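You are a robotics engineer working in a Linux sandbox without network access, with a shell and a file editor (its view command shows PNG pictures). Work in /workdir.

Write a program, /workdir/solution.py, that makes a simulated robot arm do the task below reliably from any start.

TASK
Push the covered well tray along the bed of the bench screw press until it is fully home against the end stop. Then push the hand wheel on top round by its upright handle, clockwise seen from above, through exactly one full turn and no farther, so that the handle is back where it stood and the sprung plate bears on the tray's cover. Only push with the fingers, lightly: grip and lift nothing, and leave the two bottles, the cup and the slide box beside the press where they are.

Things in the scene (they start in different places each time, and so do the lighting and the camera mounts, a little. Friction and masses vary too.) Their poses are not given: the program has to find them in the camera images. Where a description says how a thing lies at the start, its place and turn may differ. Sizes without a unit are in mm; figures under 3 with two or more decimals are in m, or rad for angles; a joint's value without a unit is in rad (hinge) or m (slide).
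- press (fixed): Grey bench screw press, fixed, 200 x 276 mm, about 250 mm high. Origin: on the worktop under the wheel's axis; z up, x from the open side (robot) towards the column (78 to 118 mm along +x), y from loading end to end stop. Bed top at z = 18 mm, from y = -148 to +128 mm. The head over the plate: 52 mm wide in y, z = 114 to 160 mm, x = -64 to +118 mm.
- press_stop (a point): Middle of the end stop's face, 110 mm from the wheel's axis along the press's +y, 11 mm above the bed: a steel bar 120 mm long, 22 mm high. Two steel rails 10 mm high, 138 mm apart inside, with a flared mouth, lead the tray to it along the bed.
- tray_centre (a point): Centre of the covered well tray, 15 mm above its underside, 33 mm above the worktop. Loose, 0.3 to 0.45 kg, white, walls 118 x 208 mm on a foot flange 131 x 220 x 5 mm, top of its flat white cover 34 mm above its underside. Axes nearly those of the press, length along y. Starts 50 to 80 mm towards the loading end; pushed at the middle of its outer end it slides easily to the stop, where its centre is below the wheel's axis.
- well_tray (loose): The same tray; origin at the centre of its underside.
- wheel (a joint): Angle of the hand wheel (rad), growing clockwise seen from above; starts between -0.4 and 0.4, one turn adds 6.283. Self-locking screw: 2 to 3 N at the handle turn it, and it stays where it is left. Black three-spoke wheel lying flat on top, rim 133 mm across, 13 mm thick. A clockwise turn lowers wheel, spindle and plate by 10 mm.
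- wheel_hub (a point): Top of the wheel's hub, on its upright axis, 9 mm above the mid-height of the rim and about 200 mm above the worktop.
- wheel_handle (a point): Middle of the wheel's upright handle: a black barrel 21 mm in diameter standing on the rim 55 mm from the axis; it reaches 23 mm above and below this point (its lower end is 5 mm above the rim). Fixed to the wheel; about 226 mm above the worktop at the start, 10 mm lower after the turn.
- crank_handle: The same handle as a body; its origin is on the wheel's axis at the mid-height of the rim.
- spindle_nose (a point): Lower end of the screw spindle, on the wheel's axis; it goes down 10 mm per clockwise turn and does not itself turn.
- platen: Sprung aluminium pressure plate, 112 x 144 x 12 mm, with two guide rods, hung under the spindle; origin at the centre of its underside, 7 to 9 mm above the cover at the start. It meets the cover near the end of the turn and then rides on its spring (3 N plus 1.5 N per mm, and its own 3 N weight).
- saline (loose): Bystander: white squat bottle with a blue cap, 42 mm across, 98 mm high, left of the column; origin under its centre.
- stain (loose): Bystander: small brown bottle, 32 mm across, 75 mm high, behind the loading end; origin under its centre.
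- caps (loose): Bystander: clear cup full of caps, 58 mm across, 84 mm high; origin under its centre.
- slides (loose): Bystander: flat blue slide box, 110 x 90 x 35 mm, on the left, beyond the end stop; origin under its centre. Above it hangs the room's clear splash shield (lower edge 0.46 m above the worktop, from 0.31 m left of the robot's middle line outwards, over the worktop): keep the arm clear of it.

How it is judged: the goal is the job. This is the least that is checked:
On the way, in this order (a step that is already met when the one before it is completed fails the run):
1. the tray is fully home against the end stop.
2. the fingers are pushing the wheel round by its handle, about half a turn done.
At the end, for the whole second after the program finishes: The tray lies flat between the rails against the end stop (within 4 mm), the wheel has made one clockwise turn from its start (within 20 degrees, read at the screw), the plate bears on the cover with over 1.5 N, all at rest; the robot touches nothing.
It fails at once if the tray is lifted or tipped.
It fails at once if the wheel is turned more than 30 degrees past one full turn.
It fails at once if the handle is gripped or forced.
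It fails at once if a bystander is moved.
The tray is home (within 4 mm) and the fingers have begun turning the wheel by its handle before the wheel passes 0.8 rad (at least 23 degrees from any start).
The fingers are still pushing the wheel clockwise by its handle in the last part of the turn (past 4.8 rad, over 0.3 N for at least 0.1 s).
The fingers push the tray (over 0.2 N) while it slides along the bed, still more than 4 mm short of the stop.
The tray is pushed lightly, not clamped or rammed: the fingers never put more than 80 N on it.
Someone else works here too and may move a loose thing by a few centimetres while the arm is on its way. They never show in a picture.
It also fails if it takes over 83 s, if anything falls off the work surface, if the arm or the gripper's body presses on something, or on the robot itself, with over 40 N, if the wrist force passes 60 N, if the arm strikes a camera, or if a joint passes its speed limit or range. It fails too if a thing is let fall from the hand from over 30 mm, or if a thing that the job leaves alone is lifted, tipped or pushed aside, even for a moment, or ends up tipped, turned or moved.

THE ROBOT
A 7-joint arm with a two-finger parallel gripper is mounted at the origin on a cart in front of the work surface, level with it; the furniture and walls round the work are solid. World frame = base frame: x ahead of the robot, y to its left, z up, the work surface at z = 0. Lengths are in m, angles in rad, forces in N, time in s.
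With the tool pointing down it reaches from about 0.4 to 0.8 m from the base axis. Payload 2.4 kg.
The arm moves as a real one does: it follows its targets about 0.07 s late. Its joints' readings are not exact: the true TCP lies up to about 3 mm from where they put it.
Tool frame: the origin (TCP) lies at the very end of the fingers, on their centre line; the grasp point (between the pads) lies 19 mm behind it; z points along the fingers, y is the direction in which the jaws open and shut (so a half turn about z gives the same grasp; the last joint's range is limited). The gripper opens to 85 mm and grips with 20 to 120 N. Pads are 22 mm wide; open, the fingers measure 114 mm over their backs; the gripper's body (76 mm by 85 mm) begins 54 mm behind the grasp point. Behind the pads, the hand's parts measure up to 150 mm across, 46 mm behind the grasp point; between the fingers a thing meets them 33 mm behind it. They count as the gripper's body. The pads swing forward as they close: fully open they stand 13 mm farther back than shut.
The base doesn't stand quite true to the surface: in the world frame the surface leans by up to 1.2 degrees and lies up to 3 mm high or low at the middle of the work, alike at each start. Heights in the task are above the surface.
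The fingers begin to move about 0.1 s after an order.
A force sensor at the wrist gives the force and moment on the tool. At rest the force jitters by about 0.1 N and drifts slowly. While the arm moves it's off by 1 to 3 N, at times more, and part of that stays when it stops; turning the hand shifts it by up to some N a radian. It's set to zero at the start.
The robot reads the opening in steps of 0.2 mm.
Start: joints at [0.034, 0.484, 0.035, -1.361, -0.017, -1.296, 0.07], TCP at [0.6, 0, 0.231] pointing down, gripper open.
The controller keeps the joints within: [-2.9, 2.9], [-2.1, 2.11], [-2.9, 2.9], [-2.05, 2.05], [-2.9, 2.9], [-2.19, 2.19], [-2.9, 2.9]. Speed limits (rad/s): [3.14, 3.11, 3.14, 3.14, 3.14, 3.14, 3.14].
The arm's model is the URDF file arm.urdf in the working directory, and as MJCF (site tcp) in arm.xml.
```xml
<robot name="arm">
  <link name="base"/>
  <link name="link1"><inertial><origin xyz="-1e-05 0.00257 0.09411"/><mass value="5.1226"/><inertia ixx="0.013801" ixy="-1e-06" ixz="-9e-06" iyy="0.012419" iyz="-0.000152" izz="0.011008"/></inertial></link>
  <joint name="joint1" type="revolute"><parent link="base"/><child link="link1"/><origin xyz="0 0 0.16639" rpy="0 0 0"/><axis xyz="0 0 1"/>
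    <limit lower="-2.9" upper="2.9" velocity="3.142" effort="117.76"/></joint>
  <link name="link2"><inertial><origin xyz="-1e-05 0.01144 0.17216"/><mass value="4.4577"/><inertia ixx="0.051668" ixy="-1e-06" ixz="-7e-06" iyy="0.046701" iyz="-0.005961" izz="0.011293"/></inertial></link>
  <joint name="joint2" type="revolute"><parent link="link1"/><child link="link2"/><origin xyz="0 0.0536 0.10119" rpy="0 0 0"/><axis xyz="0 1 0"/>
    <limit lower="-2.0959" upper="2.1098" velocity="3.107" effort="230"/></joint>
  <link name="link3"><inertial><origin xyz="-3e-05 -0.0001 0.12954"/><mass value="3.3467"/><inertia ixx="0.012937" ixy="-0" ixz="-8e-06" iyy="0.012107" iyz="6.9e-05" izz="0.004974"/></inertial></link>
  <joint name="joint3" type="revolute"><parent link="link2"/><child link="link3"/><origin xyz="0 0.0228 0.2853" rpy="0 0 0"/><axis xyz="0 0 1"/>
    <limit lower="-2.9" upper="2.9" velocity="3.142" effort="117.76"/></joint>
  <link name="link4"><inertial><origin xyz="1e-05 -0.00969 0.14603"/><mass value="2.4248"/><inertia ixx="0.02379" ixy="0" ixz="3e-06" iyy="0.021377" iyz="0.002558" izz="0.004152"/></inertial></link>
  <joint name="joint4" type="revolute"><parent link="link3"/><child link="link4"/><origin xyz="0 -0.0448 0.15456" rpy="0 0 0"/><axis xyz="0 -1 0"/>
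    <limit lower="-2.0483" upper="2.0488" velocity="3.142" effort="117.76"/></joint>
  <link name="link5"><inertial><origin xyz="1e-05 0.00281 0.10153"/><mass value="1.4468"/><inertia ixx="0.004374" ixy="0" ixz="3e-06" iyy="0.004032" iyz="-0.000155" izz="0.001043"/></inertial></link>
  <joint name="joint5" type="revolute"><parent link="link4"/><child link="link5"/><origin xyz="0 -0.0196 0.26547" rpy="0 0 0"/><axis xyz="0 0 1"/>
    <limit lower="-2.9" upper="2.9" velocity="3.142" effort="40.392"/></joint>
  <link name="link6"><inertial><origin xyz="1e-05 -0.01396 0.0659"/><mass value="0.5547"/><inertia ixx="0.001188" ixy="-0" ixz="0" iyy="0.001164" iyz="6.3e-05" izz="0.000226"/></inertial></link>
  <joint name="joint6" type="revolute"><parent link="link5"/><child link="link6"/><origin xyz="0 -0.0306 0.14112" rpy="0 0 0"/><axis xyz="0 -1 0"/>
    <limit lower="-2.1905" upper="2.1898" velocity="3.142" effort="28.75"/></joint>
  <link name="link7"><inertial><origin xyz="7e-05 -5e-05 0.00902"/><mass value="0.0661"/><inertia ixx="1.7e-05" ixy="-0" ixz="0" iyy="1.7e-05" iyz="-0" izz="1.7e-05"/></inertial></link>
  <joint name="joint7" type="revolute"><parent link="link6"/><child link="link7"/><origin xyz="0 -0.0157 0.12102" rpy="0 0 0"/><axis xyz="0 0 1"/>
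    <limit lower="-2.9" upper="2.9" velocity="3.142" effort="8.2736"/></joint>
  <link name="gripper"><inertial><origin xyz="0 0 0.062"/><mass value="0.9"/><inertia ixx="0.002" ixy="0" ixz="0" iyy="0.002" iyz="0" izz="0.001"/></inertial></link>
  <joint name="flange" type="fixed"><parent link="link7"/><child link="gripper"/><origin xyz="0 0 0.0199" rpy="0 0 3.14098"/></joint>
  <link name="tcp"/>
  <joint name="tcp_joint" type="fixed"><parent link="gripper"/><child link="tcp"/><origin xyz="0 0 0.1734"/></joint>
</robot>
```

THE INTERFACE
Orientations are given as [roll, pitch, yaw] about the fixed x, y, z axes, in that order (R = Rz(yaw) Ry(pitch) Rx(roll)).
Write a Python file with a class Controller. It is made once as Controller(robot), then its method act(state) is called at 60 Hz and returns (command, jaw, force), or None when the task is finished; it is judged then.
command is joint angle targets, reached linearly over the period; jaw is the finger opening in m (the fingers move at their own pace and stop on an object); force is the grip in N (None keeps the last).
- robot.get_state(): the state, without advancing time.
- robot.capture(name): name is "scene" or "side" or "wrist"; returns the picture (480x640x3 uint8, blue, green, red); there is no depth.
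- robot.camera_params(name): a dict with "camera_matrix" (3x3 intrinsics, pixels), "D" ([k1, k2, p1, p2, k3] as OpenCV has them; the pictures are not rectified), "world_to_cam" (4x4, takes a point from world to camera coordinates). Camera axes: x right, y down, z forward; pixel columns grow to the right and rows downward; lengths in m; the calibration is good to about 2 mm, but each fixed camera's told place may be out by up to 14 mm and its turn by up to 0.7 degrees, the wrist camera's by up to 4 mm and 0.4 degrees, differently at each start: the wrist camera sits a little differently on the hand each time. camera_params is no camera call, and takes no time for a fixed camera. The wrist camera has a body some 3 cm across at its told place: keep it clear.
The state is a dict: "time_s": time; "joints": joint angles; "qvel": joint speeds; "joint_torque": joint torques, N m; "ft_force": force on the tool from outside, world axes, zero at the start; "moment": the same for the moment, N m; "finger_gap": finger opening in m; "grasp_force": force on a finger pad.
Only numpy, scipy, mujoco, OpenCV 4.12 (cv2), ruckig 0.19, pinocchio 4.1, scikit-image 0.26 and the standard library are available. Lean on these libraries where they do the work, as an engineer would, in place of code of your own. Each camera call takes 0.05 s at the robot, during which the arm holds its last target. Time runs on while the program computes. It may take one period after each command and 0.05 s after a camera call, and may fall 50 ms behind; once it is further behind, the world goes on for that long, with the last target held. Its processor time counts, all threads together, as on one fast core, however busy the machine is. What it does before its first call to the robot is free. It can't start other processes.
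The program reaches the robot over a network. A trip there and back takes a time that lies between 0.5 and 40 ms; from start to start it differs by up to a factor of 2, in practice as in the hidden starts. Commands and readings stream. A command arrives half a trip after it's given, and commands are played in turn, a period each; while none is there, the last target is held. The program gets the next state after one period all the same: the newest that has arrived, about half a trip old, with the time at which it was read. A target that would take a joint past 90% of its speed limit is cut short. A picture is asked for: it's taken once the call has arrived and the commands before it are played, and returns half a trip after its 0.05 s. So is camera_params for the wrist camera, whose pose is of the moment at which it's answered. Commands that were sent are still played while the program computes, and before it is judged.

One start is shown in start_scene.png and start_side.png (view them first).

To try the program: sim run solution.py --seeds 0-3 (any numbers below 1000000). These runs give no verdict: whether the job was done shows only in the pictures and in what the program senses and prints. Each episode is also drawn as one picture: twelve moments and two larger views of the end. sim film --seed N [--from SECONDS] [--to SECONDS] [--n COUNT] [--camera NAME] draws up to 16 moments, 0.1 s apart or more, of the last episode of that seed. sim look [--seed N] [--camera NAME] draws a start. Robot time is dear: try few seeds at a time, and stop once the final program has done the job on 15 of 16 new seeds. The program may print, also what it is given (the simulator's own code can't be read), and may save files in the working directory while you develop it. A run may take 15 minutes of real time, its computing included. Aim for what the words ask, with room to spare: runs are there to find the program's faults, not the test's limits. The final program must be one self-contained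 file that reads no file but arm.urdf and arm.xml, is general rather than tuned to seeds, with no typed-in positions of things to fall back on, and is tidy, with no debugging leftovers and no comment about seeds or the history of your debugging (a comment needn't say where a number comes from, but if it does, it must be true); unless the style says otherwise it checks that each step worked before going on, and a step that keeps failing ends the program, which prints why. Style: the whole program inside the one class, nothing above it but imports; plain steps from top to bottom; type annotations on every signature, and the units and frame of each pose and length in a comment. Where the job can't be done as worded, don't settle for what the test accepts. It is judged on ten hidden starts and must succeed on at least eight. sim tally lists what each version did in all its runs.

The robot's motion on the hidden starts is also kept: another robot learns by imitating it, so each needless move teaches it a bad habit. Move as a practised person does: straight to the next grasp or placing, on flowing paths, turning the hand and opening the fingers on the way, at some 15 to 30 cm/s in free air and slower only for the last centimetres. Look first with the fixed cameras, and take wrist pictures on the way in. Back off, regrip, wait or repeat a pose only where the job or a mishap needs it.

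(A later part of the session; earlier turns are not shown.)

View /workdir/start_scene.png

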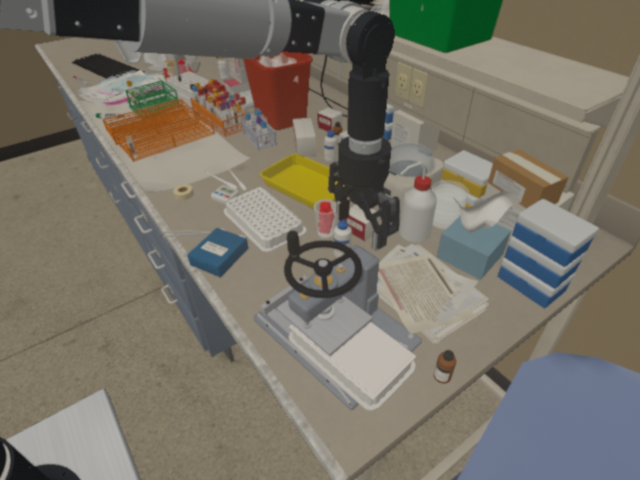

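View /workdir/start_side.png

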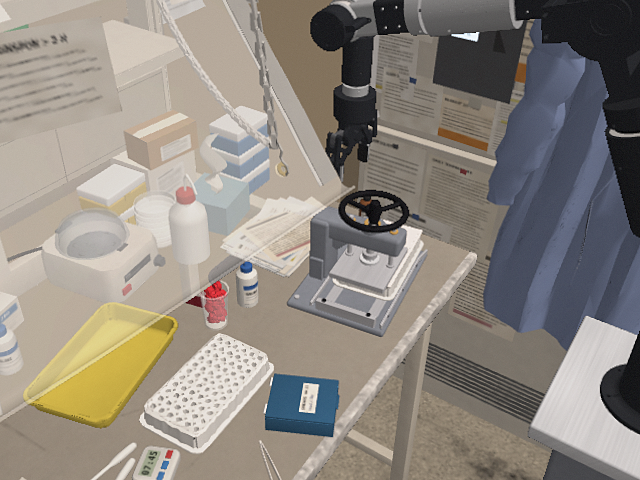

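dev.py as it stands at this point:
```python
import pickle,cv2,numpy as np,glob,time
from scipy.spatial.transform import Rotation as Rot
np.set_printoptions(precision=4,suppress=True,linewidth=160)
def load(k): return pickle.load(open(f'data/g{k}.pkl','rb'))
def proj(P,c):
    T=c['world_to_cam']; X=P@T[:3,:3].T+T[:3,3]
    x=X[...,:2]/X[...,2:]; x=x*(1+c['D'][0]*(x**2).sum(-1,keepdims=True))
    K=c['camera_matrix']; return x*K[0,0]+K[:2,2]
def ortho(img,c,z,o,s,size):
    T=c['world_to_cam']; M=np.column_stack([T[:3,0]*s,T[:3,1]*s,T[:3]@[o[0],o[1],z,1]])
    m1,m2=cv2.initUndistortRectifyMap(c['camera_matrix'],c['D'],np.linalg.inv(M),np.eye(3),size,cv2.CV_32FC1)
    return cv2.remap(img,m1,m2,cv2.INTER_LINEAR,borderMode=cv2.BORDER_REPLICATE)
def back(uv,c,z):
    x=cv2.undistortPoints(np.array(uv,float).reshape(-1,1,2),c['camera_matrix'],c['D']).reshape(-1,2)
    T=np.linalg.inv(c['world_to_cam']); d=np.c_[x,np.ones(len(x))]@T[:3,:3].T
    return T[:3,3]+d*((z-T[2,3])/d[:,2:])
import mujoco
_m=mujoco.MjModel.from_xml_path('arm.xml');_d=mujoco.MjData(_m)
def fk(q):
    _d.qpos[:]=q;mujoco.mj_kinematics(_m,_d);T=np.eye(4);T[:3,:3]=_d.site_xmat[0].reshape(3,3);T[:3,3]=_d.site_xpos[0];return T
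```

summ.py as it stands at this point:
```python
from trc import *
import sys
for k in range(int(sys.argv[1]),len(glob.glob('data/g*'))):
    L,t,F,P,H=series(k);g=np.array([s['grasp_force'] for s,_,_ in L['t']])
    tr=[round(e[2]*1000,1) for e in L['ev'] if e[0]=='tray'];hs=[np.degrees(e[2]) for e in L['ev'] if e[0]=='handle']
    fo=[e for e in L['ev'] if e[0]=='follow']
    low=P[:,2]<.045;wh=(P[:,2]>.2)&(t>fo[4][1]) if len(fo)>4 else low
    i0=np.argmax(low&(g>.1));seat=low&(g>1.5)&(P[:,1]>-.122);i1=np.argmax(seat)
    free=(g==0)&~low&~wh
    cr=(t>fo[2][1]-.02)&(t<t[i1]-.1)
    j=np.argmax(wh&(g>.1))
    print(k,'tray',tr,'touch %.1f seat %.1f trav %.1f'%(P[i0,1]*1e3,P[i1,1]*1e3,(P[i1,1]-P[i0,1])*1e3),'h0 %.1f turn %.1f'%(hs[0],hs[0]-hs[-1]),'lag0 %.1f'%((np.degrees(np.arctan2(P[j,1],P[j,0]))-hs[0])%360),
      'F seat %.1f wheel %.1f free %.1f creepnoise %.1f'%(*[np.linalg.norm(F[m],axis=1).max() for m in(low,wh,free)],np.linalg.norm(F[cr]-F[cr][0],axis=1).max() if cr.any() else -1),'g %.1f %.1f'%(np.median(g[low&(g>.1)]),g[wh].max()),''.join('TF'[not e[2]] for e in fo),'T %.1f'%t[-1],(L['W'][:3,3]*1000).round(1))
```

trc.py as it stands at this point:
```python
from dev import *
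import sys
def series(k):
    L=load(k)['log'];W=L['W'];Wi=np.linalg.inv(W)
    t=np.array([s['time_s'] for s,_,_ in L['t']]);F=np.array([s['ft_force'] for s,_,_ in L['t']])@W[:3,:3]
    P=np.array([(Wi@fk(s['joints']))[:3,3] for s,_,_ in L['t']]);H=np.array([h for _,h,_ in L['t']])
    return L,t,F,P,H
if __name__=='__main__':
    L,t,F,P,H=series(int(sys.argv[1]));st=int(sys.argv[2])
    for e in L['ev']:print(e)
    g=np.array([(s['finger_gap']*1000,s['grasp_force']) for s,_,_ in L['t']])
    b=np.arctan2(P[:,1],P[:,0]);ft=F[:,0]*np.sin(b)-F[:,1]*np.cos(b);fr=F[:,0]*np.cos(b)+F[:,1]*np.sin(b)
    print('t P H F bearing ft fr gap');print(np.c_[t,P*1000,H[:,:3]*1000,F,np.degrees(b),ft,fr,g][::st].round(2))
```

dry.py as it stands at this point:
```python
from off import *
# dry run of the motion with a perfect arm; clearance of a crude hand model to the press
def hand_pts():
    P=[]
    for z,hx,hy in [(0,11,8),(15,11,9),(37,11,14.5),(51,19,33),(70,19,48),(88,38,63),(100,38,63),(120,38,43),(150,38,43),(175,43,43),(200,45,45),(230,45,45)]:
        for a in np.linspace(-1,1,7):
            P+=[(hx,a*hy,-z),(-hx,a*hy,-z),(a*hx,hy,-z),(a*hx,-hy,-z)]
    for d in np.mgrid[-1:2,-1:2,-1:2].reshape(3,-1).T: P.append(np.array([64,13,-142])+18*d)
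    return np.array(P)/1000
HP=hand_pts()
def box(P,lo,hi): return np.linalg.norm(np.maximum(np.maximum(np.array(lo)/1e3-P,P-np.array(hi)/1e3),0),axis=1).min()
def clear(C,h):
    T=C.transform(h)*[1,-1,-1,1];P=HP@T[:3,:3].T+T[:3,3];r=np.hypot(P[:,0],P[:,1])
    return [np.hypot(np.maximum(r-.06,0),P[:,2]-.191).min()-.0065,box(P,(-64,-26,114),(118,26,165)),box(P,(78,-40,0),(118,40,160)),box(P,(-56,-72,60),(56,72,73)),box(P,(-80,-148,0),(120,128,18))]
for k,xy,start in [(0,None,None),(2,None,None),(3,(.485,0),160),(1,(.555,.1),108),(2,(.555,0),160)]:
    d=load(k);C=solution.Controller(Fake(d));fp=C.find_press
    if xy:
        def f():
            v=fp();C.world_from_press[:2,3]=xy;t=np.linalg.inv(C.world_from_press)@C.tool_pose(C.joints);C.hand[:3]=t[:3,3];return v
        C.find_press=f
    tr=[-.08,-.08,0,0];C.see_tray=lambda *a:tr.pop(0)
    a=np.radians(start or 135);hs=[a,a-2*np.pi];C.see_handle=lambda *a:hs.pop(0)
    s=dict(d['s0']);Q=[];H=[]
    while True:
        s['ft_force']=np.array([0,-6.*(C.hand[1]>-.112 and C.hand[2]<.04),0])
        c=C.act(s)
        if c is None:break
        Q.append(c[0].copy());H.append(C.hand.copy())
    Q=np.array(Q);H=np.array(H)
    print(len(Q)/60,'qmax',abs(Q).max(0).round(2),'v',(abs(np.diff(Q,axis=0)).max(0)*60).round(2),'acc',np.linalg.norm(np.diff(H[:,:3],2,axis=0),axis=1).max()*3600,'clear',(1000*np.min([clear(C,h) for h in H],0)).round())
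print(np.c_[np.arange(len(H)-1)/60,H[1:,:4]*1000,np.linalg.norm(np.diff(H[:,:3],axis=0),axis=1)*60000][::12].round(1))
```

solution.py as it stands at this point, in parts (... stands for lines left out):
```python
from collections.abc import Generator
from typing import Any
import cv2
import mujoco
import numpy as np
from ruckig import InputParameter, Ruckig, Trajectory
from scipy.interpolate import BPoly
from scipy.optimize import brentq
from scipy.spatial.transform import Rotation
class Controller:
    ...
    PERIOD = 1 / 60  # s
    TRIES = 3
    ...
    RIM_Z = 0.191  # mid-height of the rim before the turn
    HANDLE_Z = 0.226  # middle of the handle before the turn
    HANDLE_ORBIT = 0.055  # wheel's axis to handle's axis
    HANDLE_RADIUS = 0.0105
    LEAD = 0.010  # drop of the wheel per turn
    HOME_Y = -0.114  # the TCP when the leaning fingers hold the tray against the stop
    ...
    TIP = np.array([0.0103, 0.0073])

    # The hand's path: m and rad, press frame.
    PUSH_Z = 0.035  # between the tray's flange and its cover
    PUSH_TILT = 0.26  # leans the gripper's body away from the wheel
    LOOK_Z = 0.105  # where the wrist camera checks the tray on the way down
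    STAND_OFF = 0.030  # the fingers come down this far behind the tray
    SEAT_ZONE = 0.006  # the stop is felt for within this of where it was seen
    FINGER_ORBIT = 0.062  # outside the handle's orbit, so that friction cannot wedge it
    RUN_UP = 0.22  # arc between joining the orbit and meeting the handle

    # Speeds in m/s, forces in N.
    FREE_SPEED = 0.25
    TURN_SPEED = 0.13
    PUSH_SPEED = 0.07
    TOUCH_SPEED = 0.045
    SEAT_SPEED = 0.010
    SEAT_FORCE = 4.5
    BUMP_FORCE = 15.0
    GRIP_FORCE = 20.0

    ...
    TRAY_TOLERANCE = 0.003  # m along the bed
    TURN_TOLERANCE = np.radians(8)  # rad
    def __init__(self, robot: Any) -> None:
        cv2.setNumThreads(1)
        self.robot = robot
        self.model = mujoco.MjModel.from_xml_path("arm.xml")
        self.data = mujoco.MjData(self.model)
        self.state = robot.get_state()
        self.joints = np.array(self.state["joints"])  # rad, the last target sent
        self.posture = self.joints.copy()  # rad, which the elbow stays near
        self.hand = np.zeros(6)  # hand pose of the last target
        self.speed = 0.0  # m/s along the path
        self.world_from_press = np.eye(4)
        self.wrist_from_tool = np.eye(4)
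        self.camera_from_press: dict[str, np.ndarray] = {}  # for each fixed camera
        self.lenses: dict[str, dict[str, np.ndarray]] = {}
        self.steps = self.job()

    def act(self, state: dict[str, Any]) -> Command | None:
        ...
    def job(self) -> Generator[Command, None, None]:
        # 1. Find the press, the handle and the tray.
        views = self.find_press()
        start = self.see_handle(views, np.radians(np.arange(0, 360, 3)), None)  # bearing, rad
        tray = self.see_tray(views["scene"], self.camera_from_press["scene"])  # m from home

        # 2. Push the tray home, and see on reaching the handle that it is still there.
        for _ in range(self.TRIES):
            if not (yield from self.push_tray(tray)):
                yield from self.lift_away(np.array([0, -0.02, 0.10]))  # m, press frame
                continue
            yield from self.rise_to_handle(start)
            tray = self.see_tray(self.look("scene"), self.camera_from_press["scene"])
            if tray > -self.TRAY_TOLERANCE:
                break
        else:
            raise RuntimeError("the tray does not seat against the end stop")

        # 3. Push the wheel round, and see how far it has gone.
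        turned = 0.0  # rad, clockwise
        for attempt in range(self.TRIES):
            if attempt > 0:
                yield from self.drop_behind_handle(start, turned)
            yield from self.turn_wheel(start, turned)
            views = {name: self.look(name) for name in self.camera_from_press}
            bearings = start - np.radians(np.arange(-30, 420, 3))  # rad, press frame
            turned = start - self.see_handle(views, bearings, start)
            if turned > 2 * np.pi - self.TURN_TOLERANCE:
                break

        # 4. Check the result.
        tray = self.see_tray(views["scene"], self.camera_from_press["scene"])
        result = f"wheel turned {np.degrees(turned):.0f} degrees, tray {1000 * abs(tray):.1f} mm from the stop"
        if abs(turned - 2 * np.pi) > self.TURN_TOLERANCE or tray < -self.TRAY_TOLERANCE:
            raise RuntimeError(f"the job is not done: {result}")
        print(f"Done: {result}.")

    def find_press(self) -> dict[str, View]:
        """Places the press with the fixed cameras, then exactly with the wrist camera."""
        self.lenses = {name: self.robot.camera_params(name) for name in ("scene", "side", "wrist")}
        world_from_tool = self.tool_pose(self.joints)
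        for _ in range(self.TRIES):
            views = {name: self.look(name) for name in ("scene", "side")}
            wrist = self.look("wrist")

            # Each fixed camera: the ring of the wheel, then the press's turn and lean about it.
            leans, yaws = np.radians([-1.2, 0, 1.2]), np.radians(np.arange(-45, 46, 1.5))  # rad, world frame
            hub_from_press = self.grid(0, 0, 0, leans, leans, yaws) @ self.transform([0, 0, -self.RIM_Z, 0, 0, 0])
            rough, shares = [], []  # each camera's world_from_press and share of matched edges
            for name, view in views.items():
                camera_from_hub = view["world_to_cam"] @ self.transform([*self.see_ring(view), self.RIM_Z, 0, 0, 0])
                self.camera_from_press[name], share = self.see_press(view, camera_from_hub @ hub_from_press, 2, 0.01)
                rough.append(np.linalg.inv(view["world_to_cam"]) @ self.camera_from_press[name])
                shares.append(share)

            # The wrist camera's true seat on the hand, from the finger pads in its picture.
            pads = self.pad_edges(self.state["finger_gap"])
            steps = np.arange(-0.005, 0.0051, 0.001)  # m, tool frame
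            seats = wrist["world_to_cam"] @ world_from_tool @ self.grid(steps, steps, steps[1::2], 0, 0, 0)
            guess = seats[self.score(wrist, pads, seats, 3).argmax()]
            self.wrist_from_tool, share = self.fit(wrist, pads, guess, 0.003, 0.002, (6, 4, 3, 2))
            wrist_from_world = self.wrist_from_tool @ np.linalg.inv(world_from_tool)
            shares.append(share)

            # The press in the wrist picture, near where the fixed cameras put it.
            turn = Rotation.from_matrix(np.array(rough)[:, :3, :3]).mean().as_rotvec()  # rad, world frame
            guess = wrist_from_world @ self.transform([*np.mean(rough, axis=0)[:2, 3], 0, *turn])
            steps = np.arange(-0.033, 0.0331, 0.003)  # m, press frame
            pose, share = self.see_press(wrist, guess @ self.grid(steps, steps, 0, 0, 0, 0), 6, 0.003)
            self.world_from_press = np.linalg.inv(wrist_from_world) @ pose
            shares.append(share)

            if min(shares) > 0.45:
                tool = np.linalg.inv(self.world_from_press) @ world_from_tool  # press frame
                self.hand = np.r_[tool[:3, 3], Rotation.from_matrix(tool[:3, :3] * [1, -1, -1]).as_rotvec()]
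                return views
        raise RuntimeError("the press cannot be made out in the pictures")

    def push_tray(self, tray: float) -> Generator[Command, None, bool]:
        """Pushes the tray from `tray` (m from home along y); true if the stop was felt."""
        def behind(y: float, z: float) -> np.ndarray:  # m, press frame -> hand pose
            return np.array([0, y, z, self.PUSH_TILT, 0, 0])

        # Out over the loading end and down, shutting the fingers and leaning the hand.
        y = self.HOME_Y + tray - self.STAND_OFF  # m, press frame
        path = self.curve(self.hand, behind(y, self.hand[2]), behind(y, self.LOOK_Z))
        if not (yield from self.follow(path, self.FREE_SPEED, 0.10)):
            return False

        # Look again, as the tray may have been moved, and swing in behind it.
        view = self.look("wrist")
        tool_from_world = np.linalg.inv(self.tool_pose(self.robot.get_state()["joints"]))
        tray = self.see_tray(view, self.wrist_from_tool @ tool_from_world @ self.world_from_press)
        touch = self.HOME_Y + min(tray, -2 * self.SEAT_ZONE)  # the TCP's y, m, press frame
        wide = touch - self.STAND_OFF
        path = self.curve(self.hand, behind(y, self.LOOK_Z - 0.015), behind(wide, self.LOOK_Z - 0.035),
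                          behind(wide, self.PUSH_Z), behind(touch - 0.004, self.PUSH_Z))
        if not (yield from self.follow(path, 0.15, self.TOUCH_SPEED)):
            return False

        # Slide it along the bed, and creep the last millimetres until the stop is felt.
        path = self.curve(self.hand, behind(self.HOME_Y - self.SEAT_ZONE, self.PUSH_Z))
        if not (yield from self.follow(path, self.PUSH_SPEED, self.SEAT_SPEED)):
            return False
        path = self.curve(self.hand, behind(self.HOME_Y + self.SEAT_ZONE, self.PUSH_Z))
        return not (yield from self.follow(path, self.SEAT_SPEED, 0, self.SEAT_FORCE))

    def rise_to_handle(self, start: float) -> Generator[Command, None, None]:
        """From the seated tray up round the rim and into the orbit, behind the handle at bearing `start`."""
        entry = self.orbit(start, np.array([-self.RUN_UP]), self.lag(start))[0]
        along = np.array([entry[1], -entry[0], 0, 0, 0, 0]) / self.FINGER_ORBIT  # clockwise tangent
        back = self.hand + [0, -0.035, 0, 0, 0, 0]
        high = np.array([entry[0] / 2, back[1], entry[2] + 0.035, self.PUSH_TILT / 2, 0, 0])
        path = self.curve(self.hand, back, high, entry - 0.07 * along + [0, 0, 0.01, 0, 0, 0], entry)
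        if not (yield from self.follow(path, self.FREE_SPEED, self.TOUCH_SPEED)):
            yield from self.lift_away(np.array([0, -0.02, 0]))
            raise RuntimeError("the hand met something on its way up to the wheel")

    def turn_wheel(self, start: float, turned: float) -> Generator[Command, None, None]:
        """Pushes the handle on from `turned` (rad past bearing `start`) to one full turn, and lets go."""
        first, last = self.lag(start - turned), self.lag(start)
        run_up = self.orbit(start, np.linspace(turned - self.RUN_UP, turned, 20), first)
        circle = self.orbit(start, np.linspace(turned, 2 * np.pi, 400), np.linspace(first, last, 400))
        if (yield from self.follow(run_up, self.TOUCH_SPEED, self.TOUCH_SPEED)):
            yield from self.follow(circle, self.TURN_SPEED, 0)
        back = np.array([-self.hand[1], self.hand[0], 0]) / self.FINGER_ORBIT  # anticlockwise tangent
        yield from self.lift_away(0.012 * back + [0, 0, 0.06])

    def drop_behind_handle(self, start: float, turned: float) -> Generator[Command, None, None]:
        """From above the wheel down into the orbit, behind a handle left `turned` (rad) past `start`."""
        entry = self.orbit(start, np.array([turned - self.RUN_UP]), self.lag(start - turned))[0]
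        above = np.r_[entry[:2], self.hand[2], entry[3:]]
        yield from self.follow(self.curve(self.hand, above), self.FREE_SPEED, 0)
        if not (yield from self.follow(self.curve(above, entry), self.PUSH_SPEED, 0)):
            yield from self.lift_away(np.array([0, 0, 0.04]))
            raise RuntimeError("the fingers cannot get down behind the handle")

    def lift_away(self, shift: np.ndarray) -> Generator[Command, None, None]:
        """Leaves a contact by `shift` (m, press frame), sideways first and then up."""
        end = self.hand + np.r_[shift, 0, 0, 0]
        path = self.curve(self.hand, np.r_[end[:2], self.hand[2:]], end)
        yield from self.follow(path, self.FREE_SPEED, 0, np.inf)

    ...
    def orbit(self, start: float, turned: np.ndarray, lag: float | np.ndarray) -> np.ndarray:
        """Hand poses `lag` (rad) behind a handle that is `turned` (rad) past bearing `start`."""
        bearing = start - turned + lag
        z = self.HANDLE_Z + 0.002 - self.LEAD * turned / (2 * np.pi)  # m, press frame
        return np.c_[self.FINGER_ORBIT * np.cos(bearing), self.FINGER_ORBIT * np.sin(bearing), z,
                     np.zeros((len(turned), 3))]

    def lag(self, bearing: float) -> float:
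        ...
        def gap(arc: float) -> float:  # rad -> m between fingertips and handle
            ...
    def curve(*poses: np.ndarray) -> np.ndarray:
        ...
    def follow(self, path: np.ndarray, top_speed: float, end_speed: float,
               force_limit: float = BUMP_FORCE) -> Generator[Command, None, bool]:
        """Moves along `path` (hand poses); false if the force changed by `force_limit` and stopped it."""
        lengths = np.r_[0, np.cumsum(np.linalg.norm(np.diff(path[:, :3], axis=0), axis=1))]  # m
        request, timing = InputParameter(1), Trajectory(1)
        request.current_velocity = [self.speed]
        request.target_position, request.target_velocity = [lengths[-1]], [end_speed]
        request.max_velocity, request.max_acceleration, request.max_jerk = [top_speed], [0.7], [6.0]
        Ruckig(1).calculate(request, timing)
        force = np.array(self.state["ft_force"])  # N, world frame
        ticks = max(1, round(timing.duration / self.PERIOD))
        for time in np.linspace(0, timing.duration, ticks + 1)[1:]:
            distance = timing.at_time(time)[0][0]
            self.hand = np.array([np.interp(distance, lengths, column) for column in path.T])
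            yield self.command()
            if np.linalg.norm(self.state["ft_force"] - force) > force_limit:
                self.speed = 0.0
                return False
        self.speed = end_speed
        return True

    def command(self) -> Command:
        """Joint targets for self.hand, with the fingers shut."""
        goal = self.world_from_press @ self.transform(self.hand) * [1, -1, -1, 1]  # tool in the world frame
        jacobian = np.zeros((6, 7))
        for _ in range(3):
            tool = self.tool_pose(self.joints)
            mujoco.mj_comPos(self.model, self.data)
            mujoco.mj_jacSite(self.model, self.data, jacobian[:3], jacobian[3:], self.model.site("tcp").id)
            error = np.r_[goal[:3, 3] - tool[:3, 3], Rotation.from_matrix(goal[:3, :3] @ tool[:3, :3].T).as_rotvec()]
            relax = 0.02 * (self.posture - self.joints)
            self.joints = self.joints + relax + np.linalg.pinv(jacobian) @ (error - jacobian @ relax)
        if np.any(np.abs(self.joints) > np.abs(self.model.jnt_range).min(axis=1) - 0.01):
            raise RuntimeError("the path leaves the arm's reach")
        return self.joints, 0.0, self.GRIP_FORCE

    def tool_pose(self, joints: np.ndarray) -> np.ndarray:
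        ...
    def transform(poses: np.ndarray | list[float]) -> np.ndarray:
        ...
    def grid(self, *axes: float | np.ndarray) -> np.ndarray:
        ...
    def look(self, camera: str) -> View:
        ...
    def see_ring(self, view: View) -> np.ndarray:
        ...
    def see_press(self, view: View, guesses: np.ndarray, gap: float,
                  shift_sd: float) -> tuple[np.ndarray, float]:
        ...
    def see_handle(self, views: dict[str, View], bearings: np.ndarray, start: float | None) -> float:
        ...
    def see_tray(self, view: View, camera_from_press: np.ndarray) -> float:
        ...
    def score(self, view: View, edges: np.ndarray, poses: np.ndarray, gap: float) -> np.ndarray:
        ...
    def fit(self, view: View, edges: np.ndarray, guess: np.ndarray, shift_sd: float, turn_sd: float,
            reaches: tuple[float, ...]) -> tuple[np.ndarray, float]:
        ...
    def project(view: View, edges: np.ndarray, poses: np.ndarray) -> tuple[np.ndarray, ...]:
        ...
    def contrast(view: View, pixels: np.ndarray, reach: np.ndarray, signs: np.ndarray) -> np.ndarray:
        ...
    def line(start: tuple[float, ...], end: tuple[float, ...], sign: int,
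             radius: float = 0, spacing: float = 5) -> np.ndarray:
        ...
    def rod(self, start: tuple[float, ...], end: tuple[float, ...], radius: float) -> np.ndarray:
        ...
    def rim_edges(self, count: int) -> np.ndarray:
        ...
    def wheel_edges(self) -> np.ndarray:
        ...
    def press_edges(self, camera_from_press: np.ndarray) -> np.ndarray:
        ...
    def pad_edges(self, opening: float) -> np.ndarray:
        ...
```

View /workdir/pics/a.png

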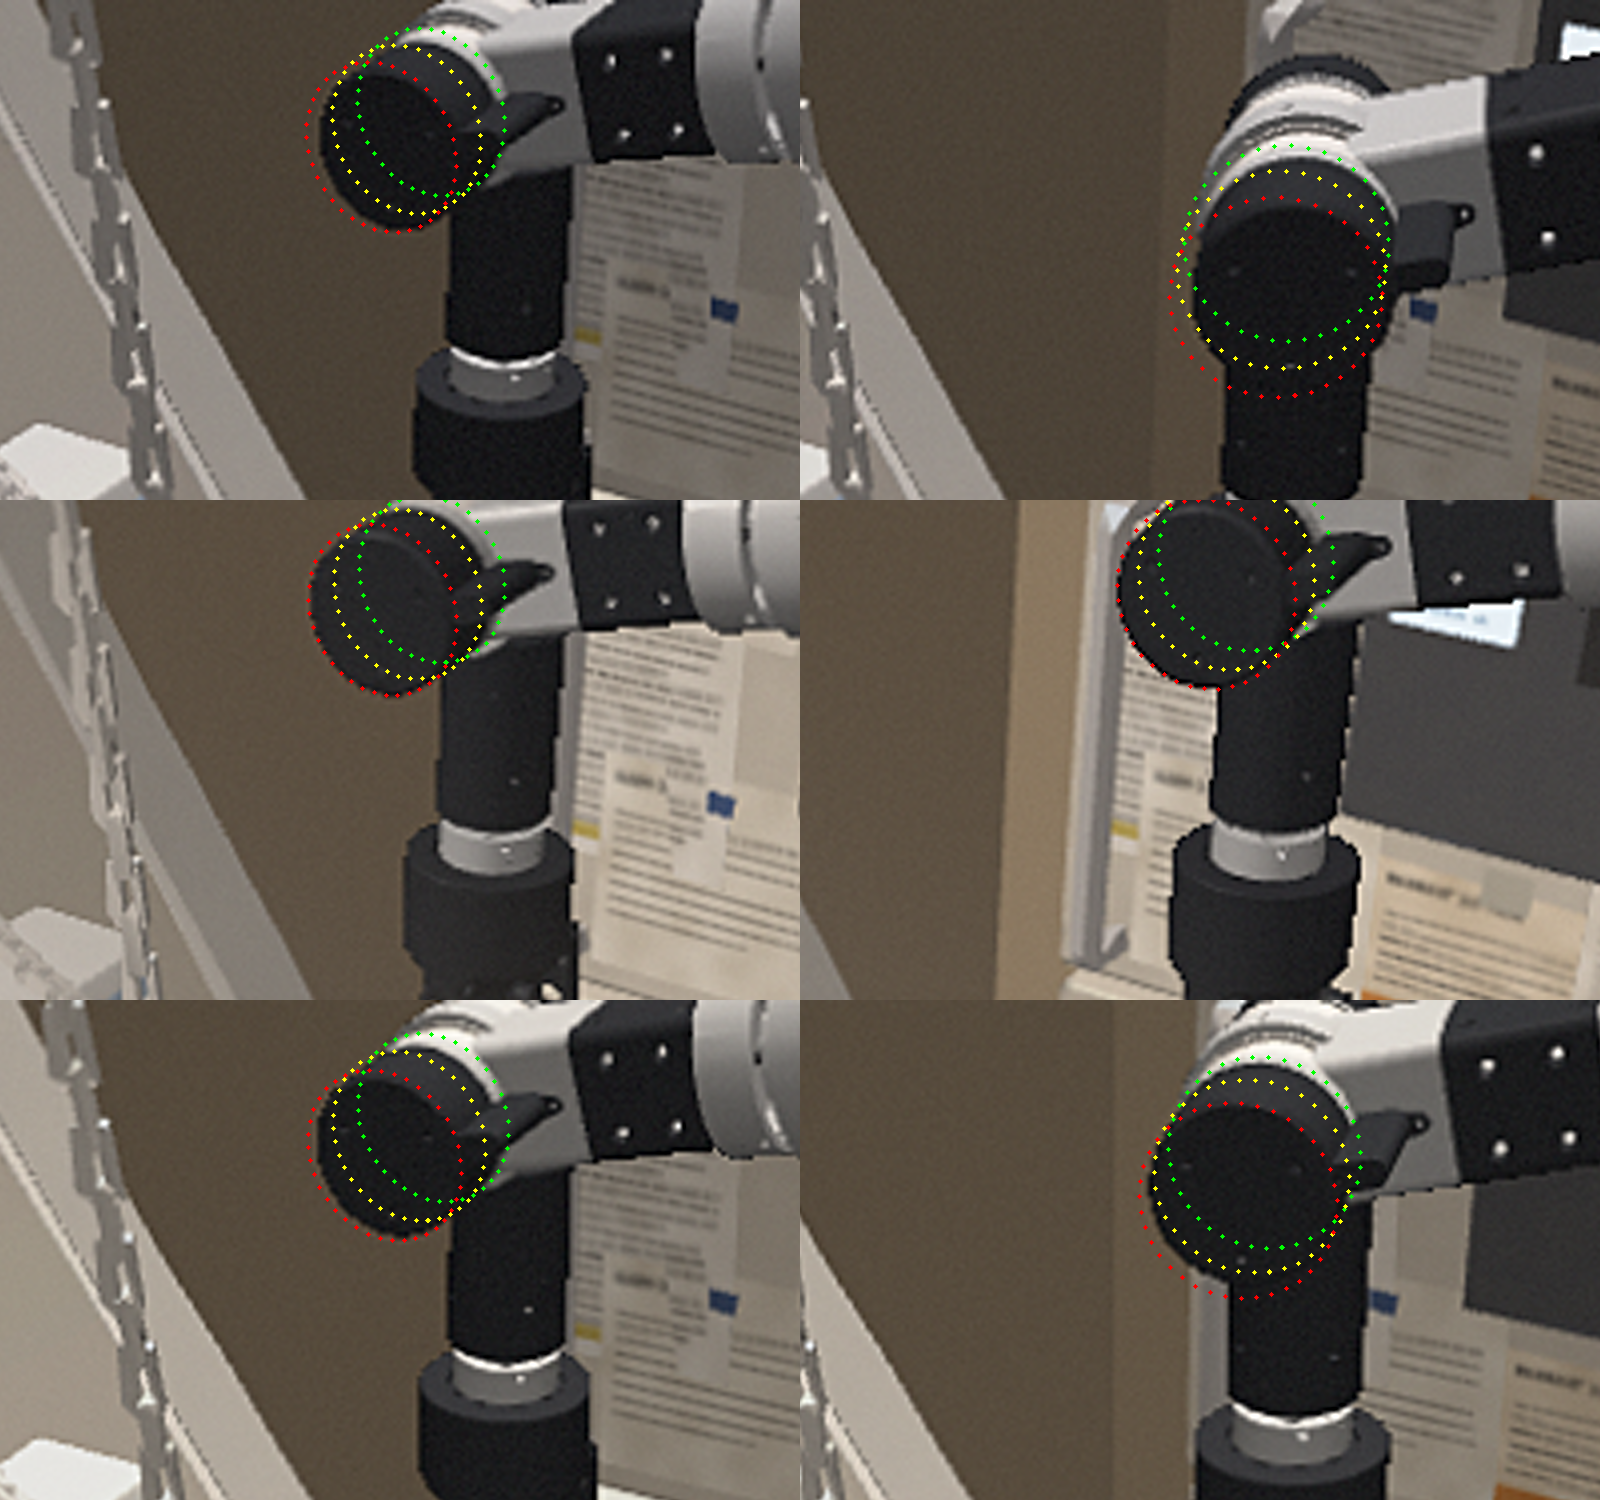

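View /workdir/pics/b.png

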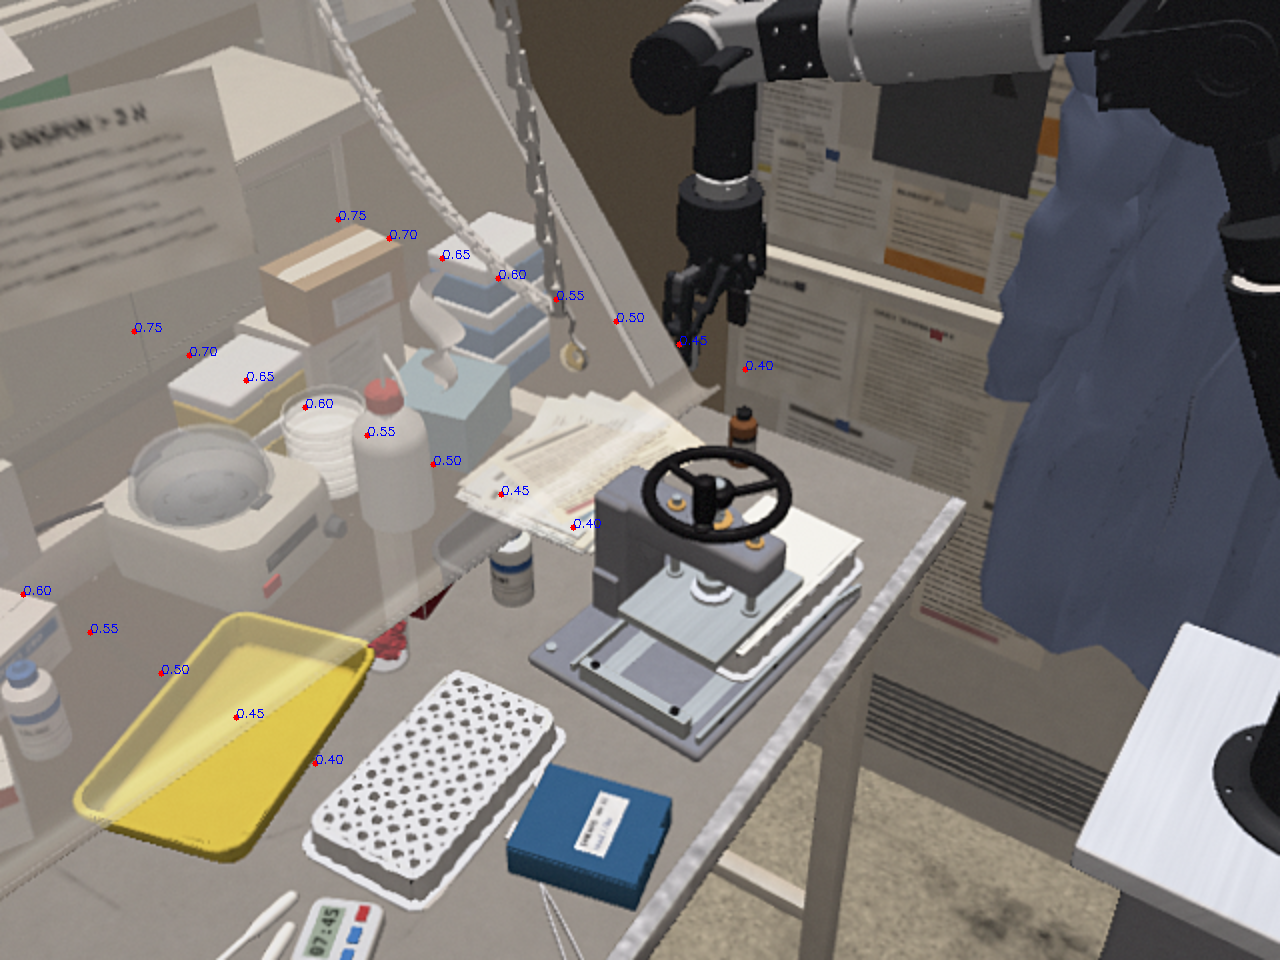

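```bash
cd /workdir; python - <<'E'
s=open('solution.py').read()
def rep(a,b):
    global s
    assert s.count(a)==1,a
    s=s.replace(a,b)
rep('''    FINGER_ORBIT = 0.062''','''    TURN_TILT = 0.15  # leans the wrist away from the splash shield
    FINGER_Z = HANDLE_Z + 0.004  # the TCP before the turn: only the pads meet the handle
    FINGER_ORBIT = 0.062''')
rep('''        bearing = start - turned + lag
        z = self.HANDLE_Z + 0.002 - self.LEAD * turned / (2 * np.pi)  # m, press frame
        return np.c_[self.FINGER_ORBIT * np.cos(bearing), self.FINGER_ORBIT * np.sin(bearing), z,
                     np.zeros((len(turned), 3))]
''','''        bearing = start - turned + lag  # rad, press frame
        z = self.FINGER_Z - self.LEAD * turned / (2 * np.pi)  # m, press frame
        return np.c_[self.FINGER_ORBIT * np.cos(bearing), self.FINGER_ORBIT * np.sin(bearing), z,
                     np.tile([self.TURN_TILT, 0, 0], (len(turned), 1))]
''')
rep('''        entry = self.orbit(start, np.array([-self.RUN_UP]), self.lag(start))[0]
        along = np.array([entry[1], -entry[0], 0, 0, 0, 0]) / self.FINGER_ORBIT  # clockwise tangent
        back = self.hand + [0, -0.035, 0, 0, 0, 0]
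        high = np.array([entry[0] / 2, back[1], entry[2] + 0.035, self.PUSH_TILT / 2, 0, 0])
''','''        # The curve's control points are hand poses (m and rad, press frame).
        entry = self.orbit(start, np.array([-self.RUN_UP]), self.lag(start))[0]
        along = np.array([entry[1], -entry[0], 0, 0, 0, 0]) / self.FINGER_ORBIT  # clockwise tangent
        back = self.hand + [0, -0.035, 0, 0, 0, 0]
        high = np.array([entry[0] / 2, back[1], entry[2] + 0.035, self.TURN_TILT, 0, 0])
''')
rep("self.lift_away(np.array([0, -0.02, 0]))","self.lift_away(np.array([0, -0.02, 0]))  # m, press frame")
rep("self.lift_away(np.array([0, 0, 0.04]))","self.lift_away(np.array([0, 0, 0.04]))  # m, press frame")
rep("self.lift_away(0.012 * back + [0, 0, 0.06])","self.lift_away(0.012 * back + [0, 0, 0.06])  # m, press frame")
rep("first, last = self.lag(start - turned), self.lag(start)\n","first, last = self.lag(start - turned), self.lag(start)  # rad\n")
rep("above = np.r_[entry[:2], self.hand[2], entry[3:]]\n","above = np.r_[entry[:2], self.hand[2], entry[3:]]  # hand pose\n")
rep("end = self.hand + np.r_[shift, 0, 0, 0]\n","end = self.hand + np.r_[shift, 0, 0, 0]  # hand pose\n")
rep("        wide = touch - self.STAND_OFF\n","        wide = touch - self.STAND_OFF  # m, press frame\n")
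rep("self.follow(path, self.FREE_SPEED, 0.10)","self.follow(path, self.FREE_SPEED, self.LOOK_SPEED)")
rep("self.follow(path, 0.15, self.TOUCH_SPEED)","self.follow(path, self.SWING_SPEED, self.TOUCH_SPEED)")
rep("    TURN_SPEED = 0.13\n","    SWING_SPEED = 0.15\n    TURN_SPEED = 0.13\n    LOOK_SPEED = 0.10\n")
rep("        request.max_velocity, request.max_acceleration, request.max_jerk = [top_speed], [0.7], [6.0]\n","        request.max_velocity = [top_speed]\n        request.max_acceleration, request.max_jerk = [0.7], [6.0]  # m/s^2, m/s^3\n")
rep('''        """Moves along `path` (hand poses); false if the force changed by `force_limit` and stopped it."""''','''        """Moves along `path` (hand poses) at speeds in m/s; false if a change in force of
        `force_limit` (N) stopped it."""''')
rep("        self.world_from_press = np.eye(4)\n        self.wrist_from_tool = np.eye(4)\n","        self.world_from_press = np.eye(4)  # m, set by find_press\n        self.wrist_from_tool = np.eye(4)  # m, set by find_press\n")
rep("= {}  # for each fixed camera","= {}  # m, for each fixed camera")
rep("self.lenses: dict[str, dict[str, np.ndarray]] = {}","self.lenses: dict[str, dict[str, np.ndarray]] = {}  # each camera's told parameters")
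rep("# tool in the world frame","# world_from_tool, m")
rep("@ world_from_tool  # press frame","@ world_from_tool  # m, press frame")
rep("  # bearing, rad\n","  # bearing, rad, press frame\n")
rep("  # m from home\n","  # m from home, press frame\n")
open('solution.py','w').write(s)
d=open('dry.py').read()
d=d.replace("[(0,None,None),(2,None,None),(3,(.485,0),160),(1,(.555,.1),108),(2,(.555,0),160)]","[(0,(.49,.14),100),(2,(.49,.14),160),(3,(.485,-.025),160),(1,(.56,.14),108),(2,(.56,-.025),160),(10,(.56,.14),135)]")
d=d.replace("    print(len(Q)/60,","""    import dev;cap=[]
    for q in Q:
        fk(q);R=dev._d.xmat[5].reshape(3,3);cap.append(dev._d.xpos[6][1]+.1*R[1,1]+.033*np.sqrt(1-R[1,1]**2))
    print('cap y %.3f'%max(cap),round(len(Q)/60,1),""").replace("C.hand[1]>-.112","C.hand[1]>-.114")
open('dry.py','w').write(d)
E
python dry.py | grep cap; sh mk.sh; sim run logged.py --seeds 12; python summ.py 15; python - <<'E'
from trc import *
L,t,F,P,H=series(15);g=np.array([s['grasp_force'] for s,_,_ in L['t']]);m=(P[:,2]>.2)&(t>5.5)
b=np.arctan2(P[:,1],P[:,0]);ft=F[:,0]*np.sin(b)-F[:,1]*np.cos(b);fr=F[:,0]*np.cos(b)+F[:,1]*np.sin(b)
print(np.c_[t,np.degrees(b),ft,fr,F[:,2],g][m][::5].round(2))
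E
```

```text
cap y 0.272 9.6 qmax [0.3  0.62 0.14 1.81 0.25 1.3  0.5 ] v [0.63 0.45 0.18 0.36 0.54 0.43 1.07] acc 0.9941983205376612 clear [17. 50. 54. 30. 15.]
cap y 0.276 9.6 qmax [0.29 0.53 0.11 1.9  0.32 1.3  0.43] v [0.43 0.45 0.19 0.56 0.5  0.51 0.66] acc 1.0100670131680936 clear [21. 50. 54. 30. 15.]
cap y 0.118 10.0 qmax [0.56 0.69 0.09 1.81 0.24 1.35 0.66] v [0.53 0.43 0.18 0.34 0.28 0.43 0.66] acc 1.0100670131680936 clear [21. 50. 54. 30. 15.]
cap y 0.274 9.5 qmax [0.3  0.73 0.17 1.63 0.19 1.35 0.41] v [0.77 0.42 0.19 0.4  0.52 0.39 1.08] acc 0.9941983205376612 clear [21. 50. 54. 30. 15.]
cap y 0.118 9.9 qmax [0.53 0.74 0.09 1.64 0.23 1.35 0.5 ] v [0.53 0.38 0.15 0.39 0.28 0.41 0.56] acc 1.0100670131680936 clear [21. 50. 54. 30. 15.]
cap y 0.277 9.5 qmax [0.27 0.61 0.11 1.73 0.29 1.3  0.46] v [0.56 0.42 0.15 0.45 0.62 0.46 0.6 ] acc 0.9941983205376612 clear [21. 50. 54. 30. 15.]
seed 12: ran (11.81 s, 0.28 s of it while the program computed)
  peaks (forces smoothed over 0.04 s; joint_speed as a share of its limit): {'wrist_N': 7.2, 'joint_speed': 0.2}
  printed:
    Done: wheel turned 360 degrees, tray 0.5 mm from the stop.
    log 15
seed 12 drawn, picture: /workdir/pics/film_16_12.png
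1 run
15 tray [np.float64(-72.5), np.float64(-73.5), np.float64(-0.5), np.float64(-0.5)] touch -187.2 seat -114.3 trav 72.9 h0 113.5 turn 359.8 lag0 19.3 F seat 7.5 wheel 9.3 free 2.8 creepnoise 1.3 g 0.5 3.0 TTTFTTTT T 10.4 [511.8 130.4  -1.4]
[[   5.52 -129.21    0.57    0.12    1.03    0.  ]
 [   5.6  -141.41   -0.31    1.29   -0.71    0.  ]
 [   5.68 -156.91   -0.57    1.29   -1.25    0.  ]
 [   5.77 -174.51    1.33    1.01    0.36    0.  ]
 [   5.85  169.41   -0.33   -0.25    1.21    0.  ]
 [   5.93  157.83    1.33    0.52    0.41    0.  ]
 [   6.02  150.64    0.46    0.71   -0.09    0.  ]
 [   6.18  146.43   -0.4     0.6     0.59    0.  ]
 [   6.26  143.85   -0.61    1.06    0.4     0.  ]
 [   6.34  139.37   -0.07    0.39   -0.12    0.  ]
 [   6.42  135.52   -0.38   -0.13   -0.7     0.  ]
 [   6.51  132.26   -3.47    0.08    0.05    0.75]
 [   6.59  128.16   -3.83    0.15   -0.81    0.88]
 [   6.68  119.96   -3.7    -0.14    0.39    1.01]
 [   6.76  109.57   -2.72   -0.34    1.89    1.1 ]
 [   6.84   99.68   -2.81   -0.86    0.25    1.3 ]
 [   6.92   90.07   -3.32   -0.46    1.26    1.4 ]
 [   7.01   80.38   -3.23    0.14    0.54    1.09]
 [   7.09   70.97   -3.36   -3.97    1.74    2.65]
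 [   7.18   61.66   -5.92   -5.12    0.62    2.15]
 [   7.26   51.94   -4.     -2.03    0.61    1.08]
 [   7.34   42.04   -1.91   -0.03    0.72    0.86]
 [   7.42   31.14   -1.89   -0.41    2.03    1.06]
 [   7.51   20.33   -2.9    -0.53    1.06    1.22]
 [   7.59    9.91   -3.28   -1.79    1.95    1.26]
 [   7.68   -0.37   -2.45    0.03    0.35    0.95]
 [   7.76  -10.92   -2.54    0.33    0.91    0.75]
 [   7.84  -21.03   -2.52   -0.88   -0.18    0.98]
 [   7.92  -31.06   -2.48   -0.34    0.85    0.84]
 [   8.01  -41.14   -2.36    0.63   -0.49    0.84]
 [   8.09  -51.03   -1.8    -0.9    -0.49    0.9 ]
 [   8.18  -60.85   -3.02   -0.78   -0.95    0.98]
 [   8.26  -70.67   -2.97   -0.51    0.15    1.09]
 [   8.34  -80.44   -2.02   -0.32   -0.13    0.93]
 [   8.43  -90.08   -2.39    0.4     0.5     0.93]
 [   8.51  -99.48   -2.52   -1.35   -0.22    1.08]
 [   8.59 -109.13   -2.43    0.5    -0.82    1.12]
 [   8.68 -118.81   -1.13    0.96   -0.44    0.87]
 [   8.76 -128.48   -2.22   -0.23   -0.18    0.79]
 [   8.84 -138.38   -1.74    0.64   -0.06    0.92]
 [   8.93 -149.36   -2.86    0.3    -0.11    0.99]
 [   9.01 -160.24   -3.49   -0.11   -0.28    1.12]
 [   9.09 -170.46   -3.34   -1.54   -0.3     1.24]
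 [   9.18  179.65   -3.37    0.5     0.09    0.91]
 [   9.26  169.87   -2.46    0.93   -0.64    0.82]
 [   9.34  159.74   -2.73   -0.07   -0.49    1.24]
 [   9.43  149.57   -3.93    0.77   -0.4     1.07]
 [   9.51  139.85   -2.06    0.36    0.17    0.83]
 [   9.59  133.99   -1.22    0.56    0.79    0.73]
 [   9.68  132.69   -1.63    0.33    0.62    0.58]
 [   9.76  132.58   -0.41    0.53   -0.15    0.06]
 [   9.84  133.89    0.79    0.76   -0.3     0.  ]
 [   9.93  138.78   -0.64    0.37   -0.93    0.  ]
 [  10.01  143.13   -0.84    0.72   -0.09    0.  ]
 [  10.09  144.53   -0.45   -0.41   -1.02    0.  ]
 [  10.18  144.86   -0.17    0.72    0.46    0.  ]
 [  10.26  144.64    0.13    0.49    0.65    0.  ]
 [  10.34  144.41    0.04    0.29    0.76    0.  ]]
```

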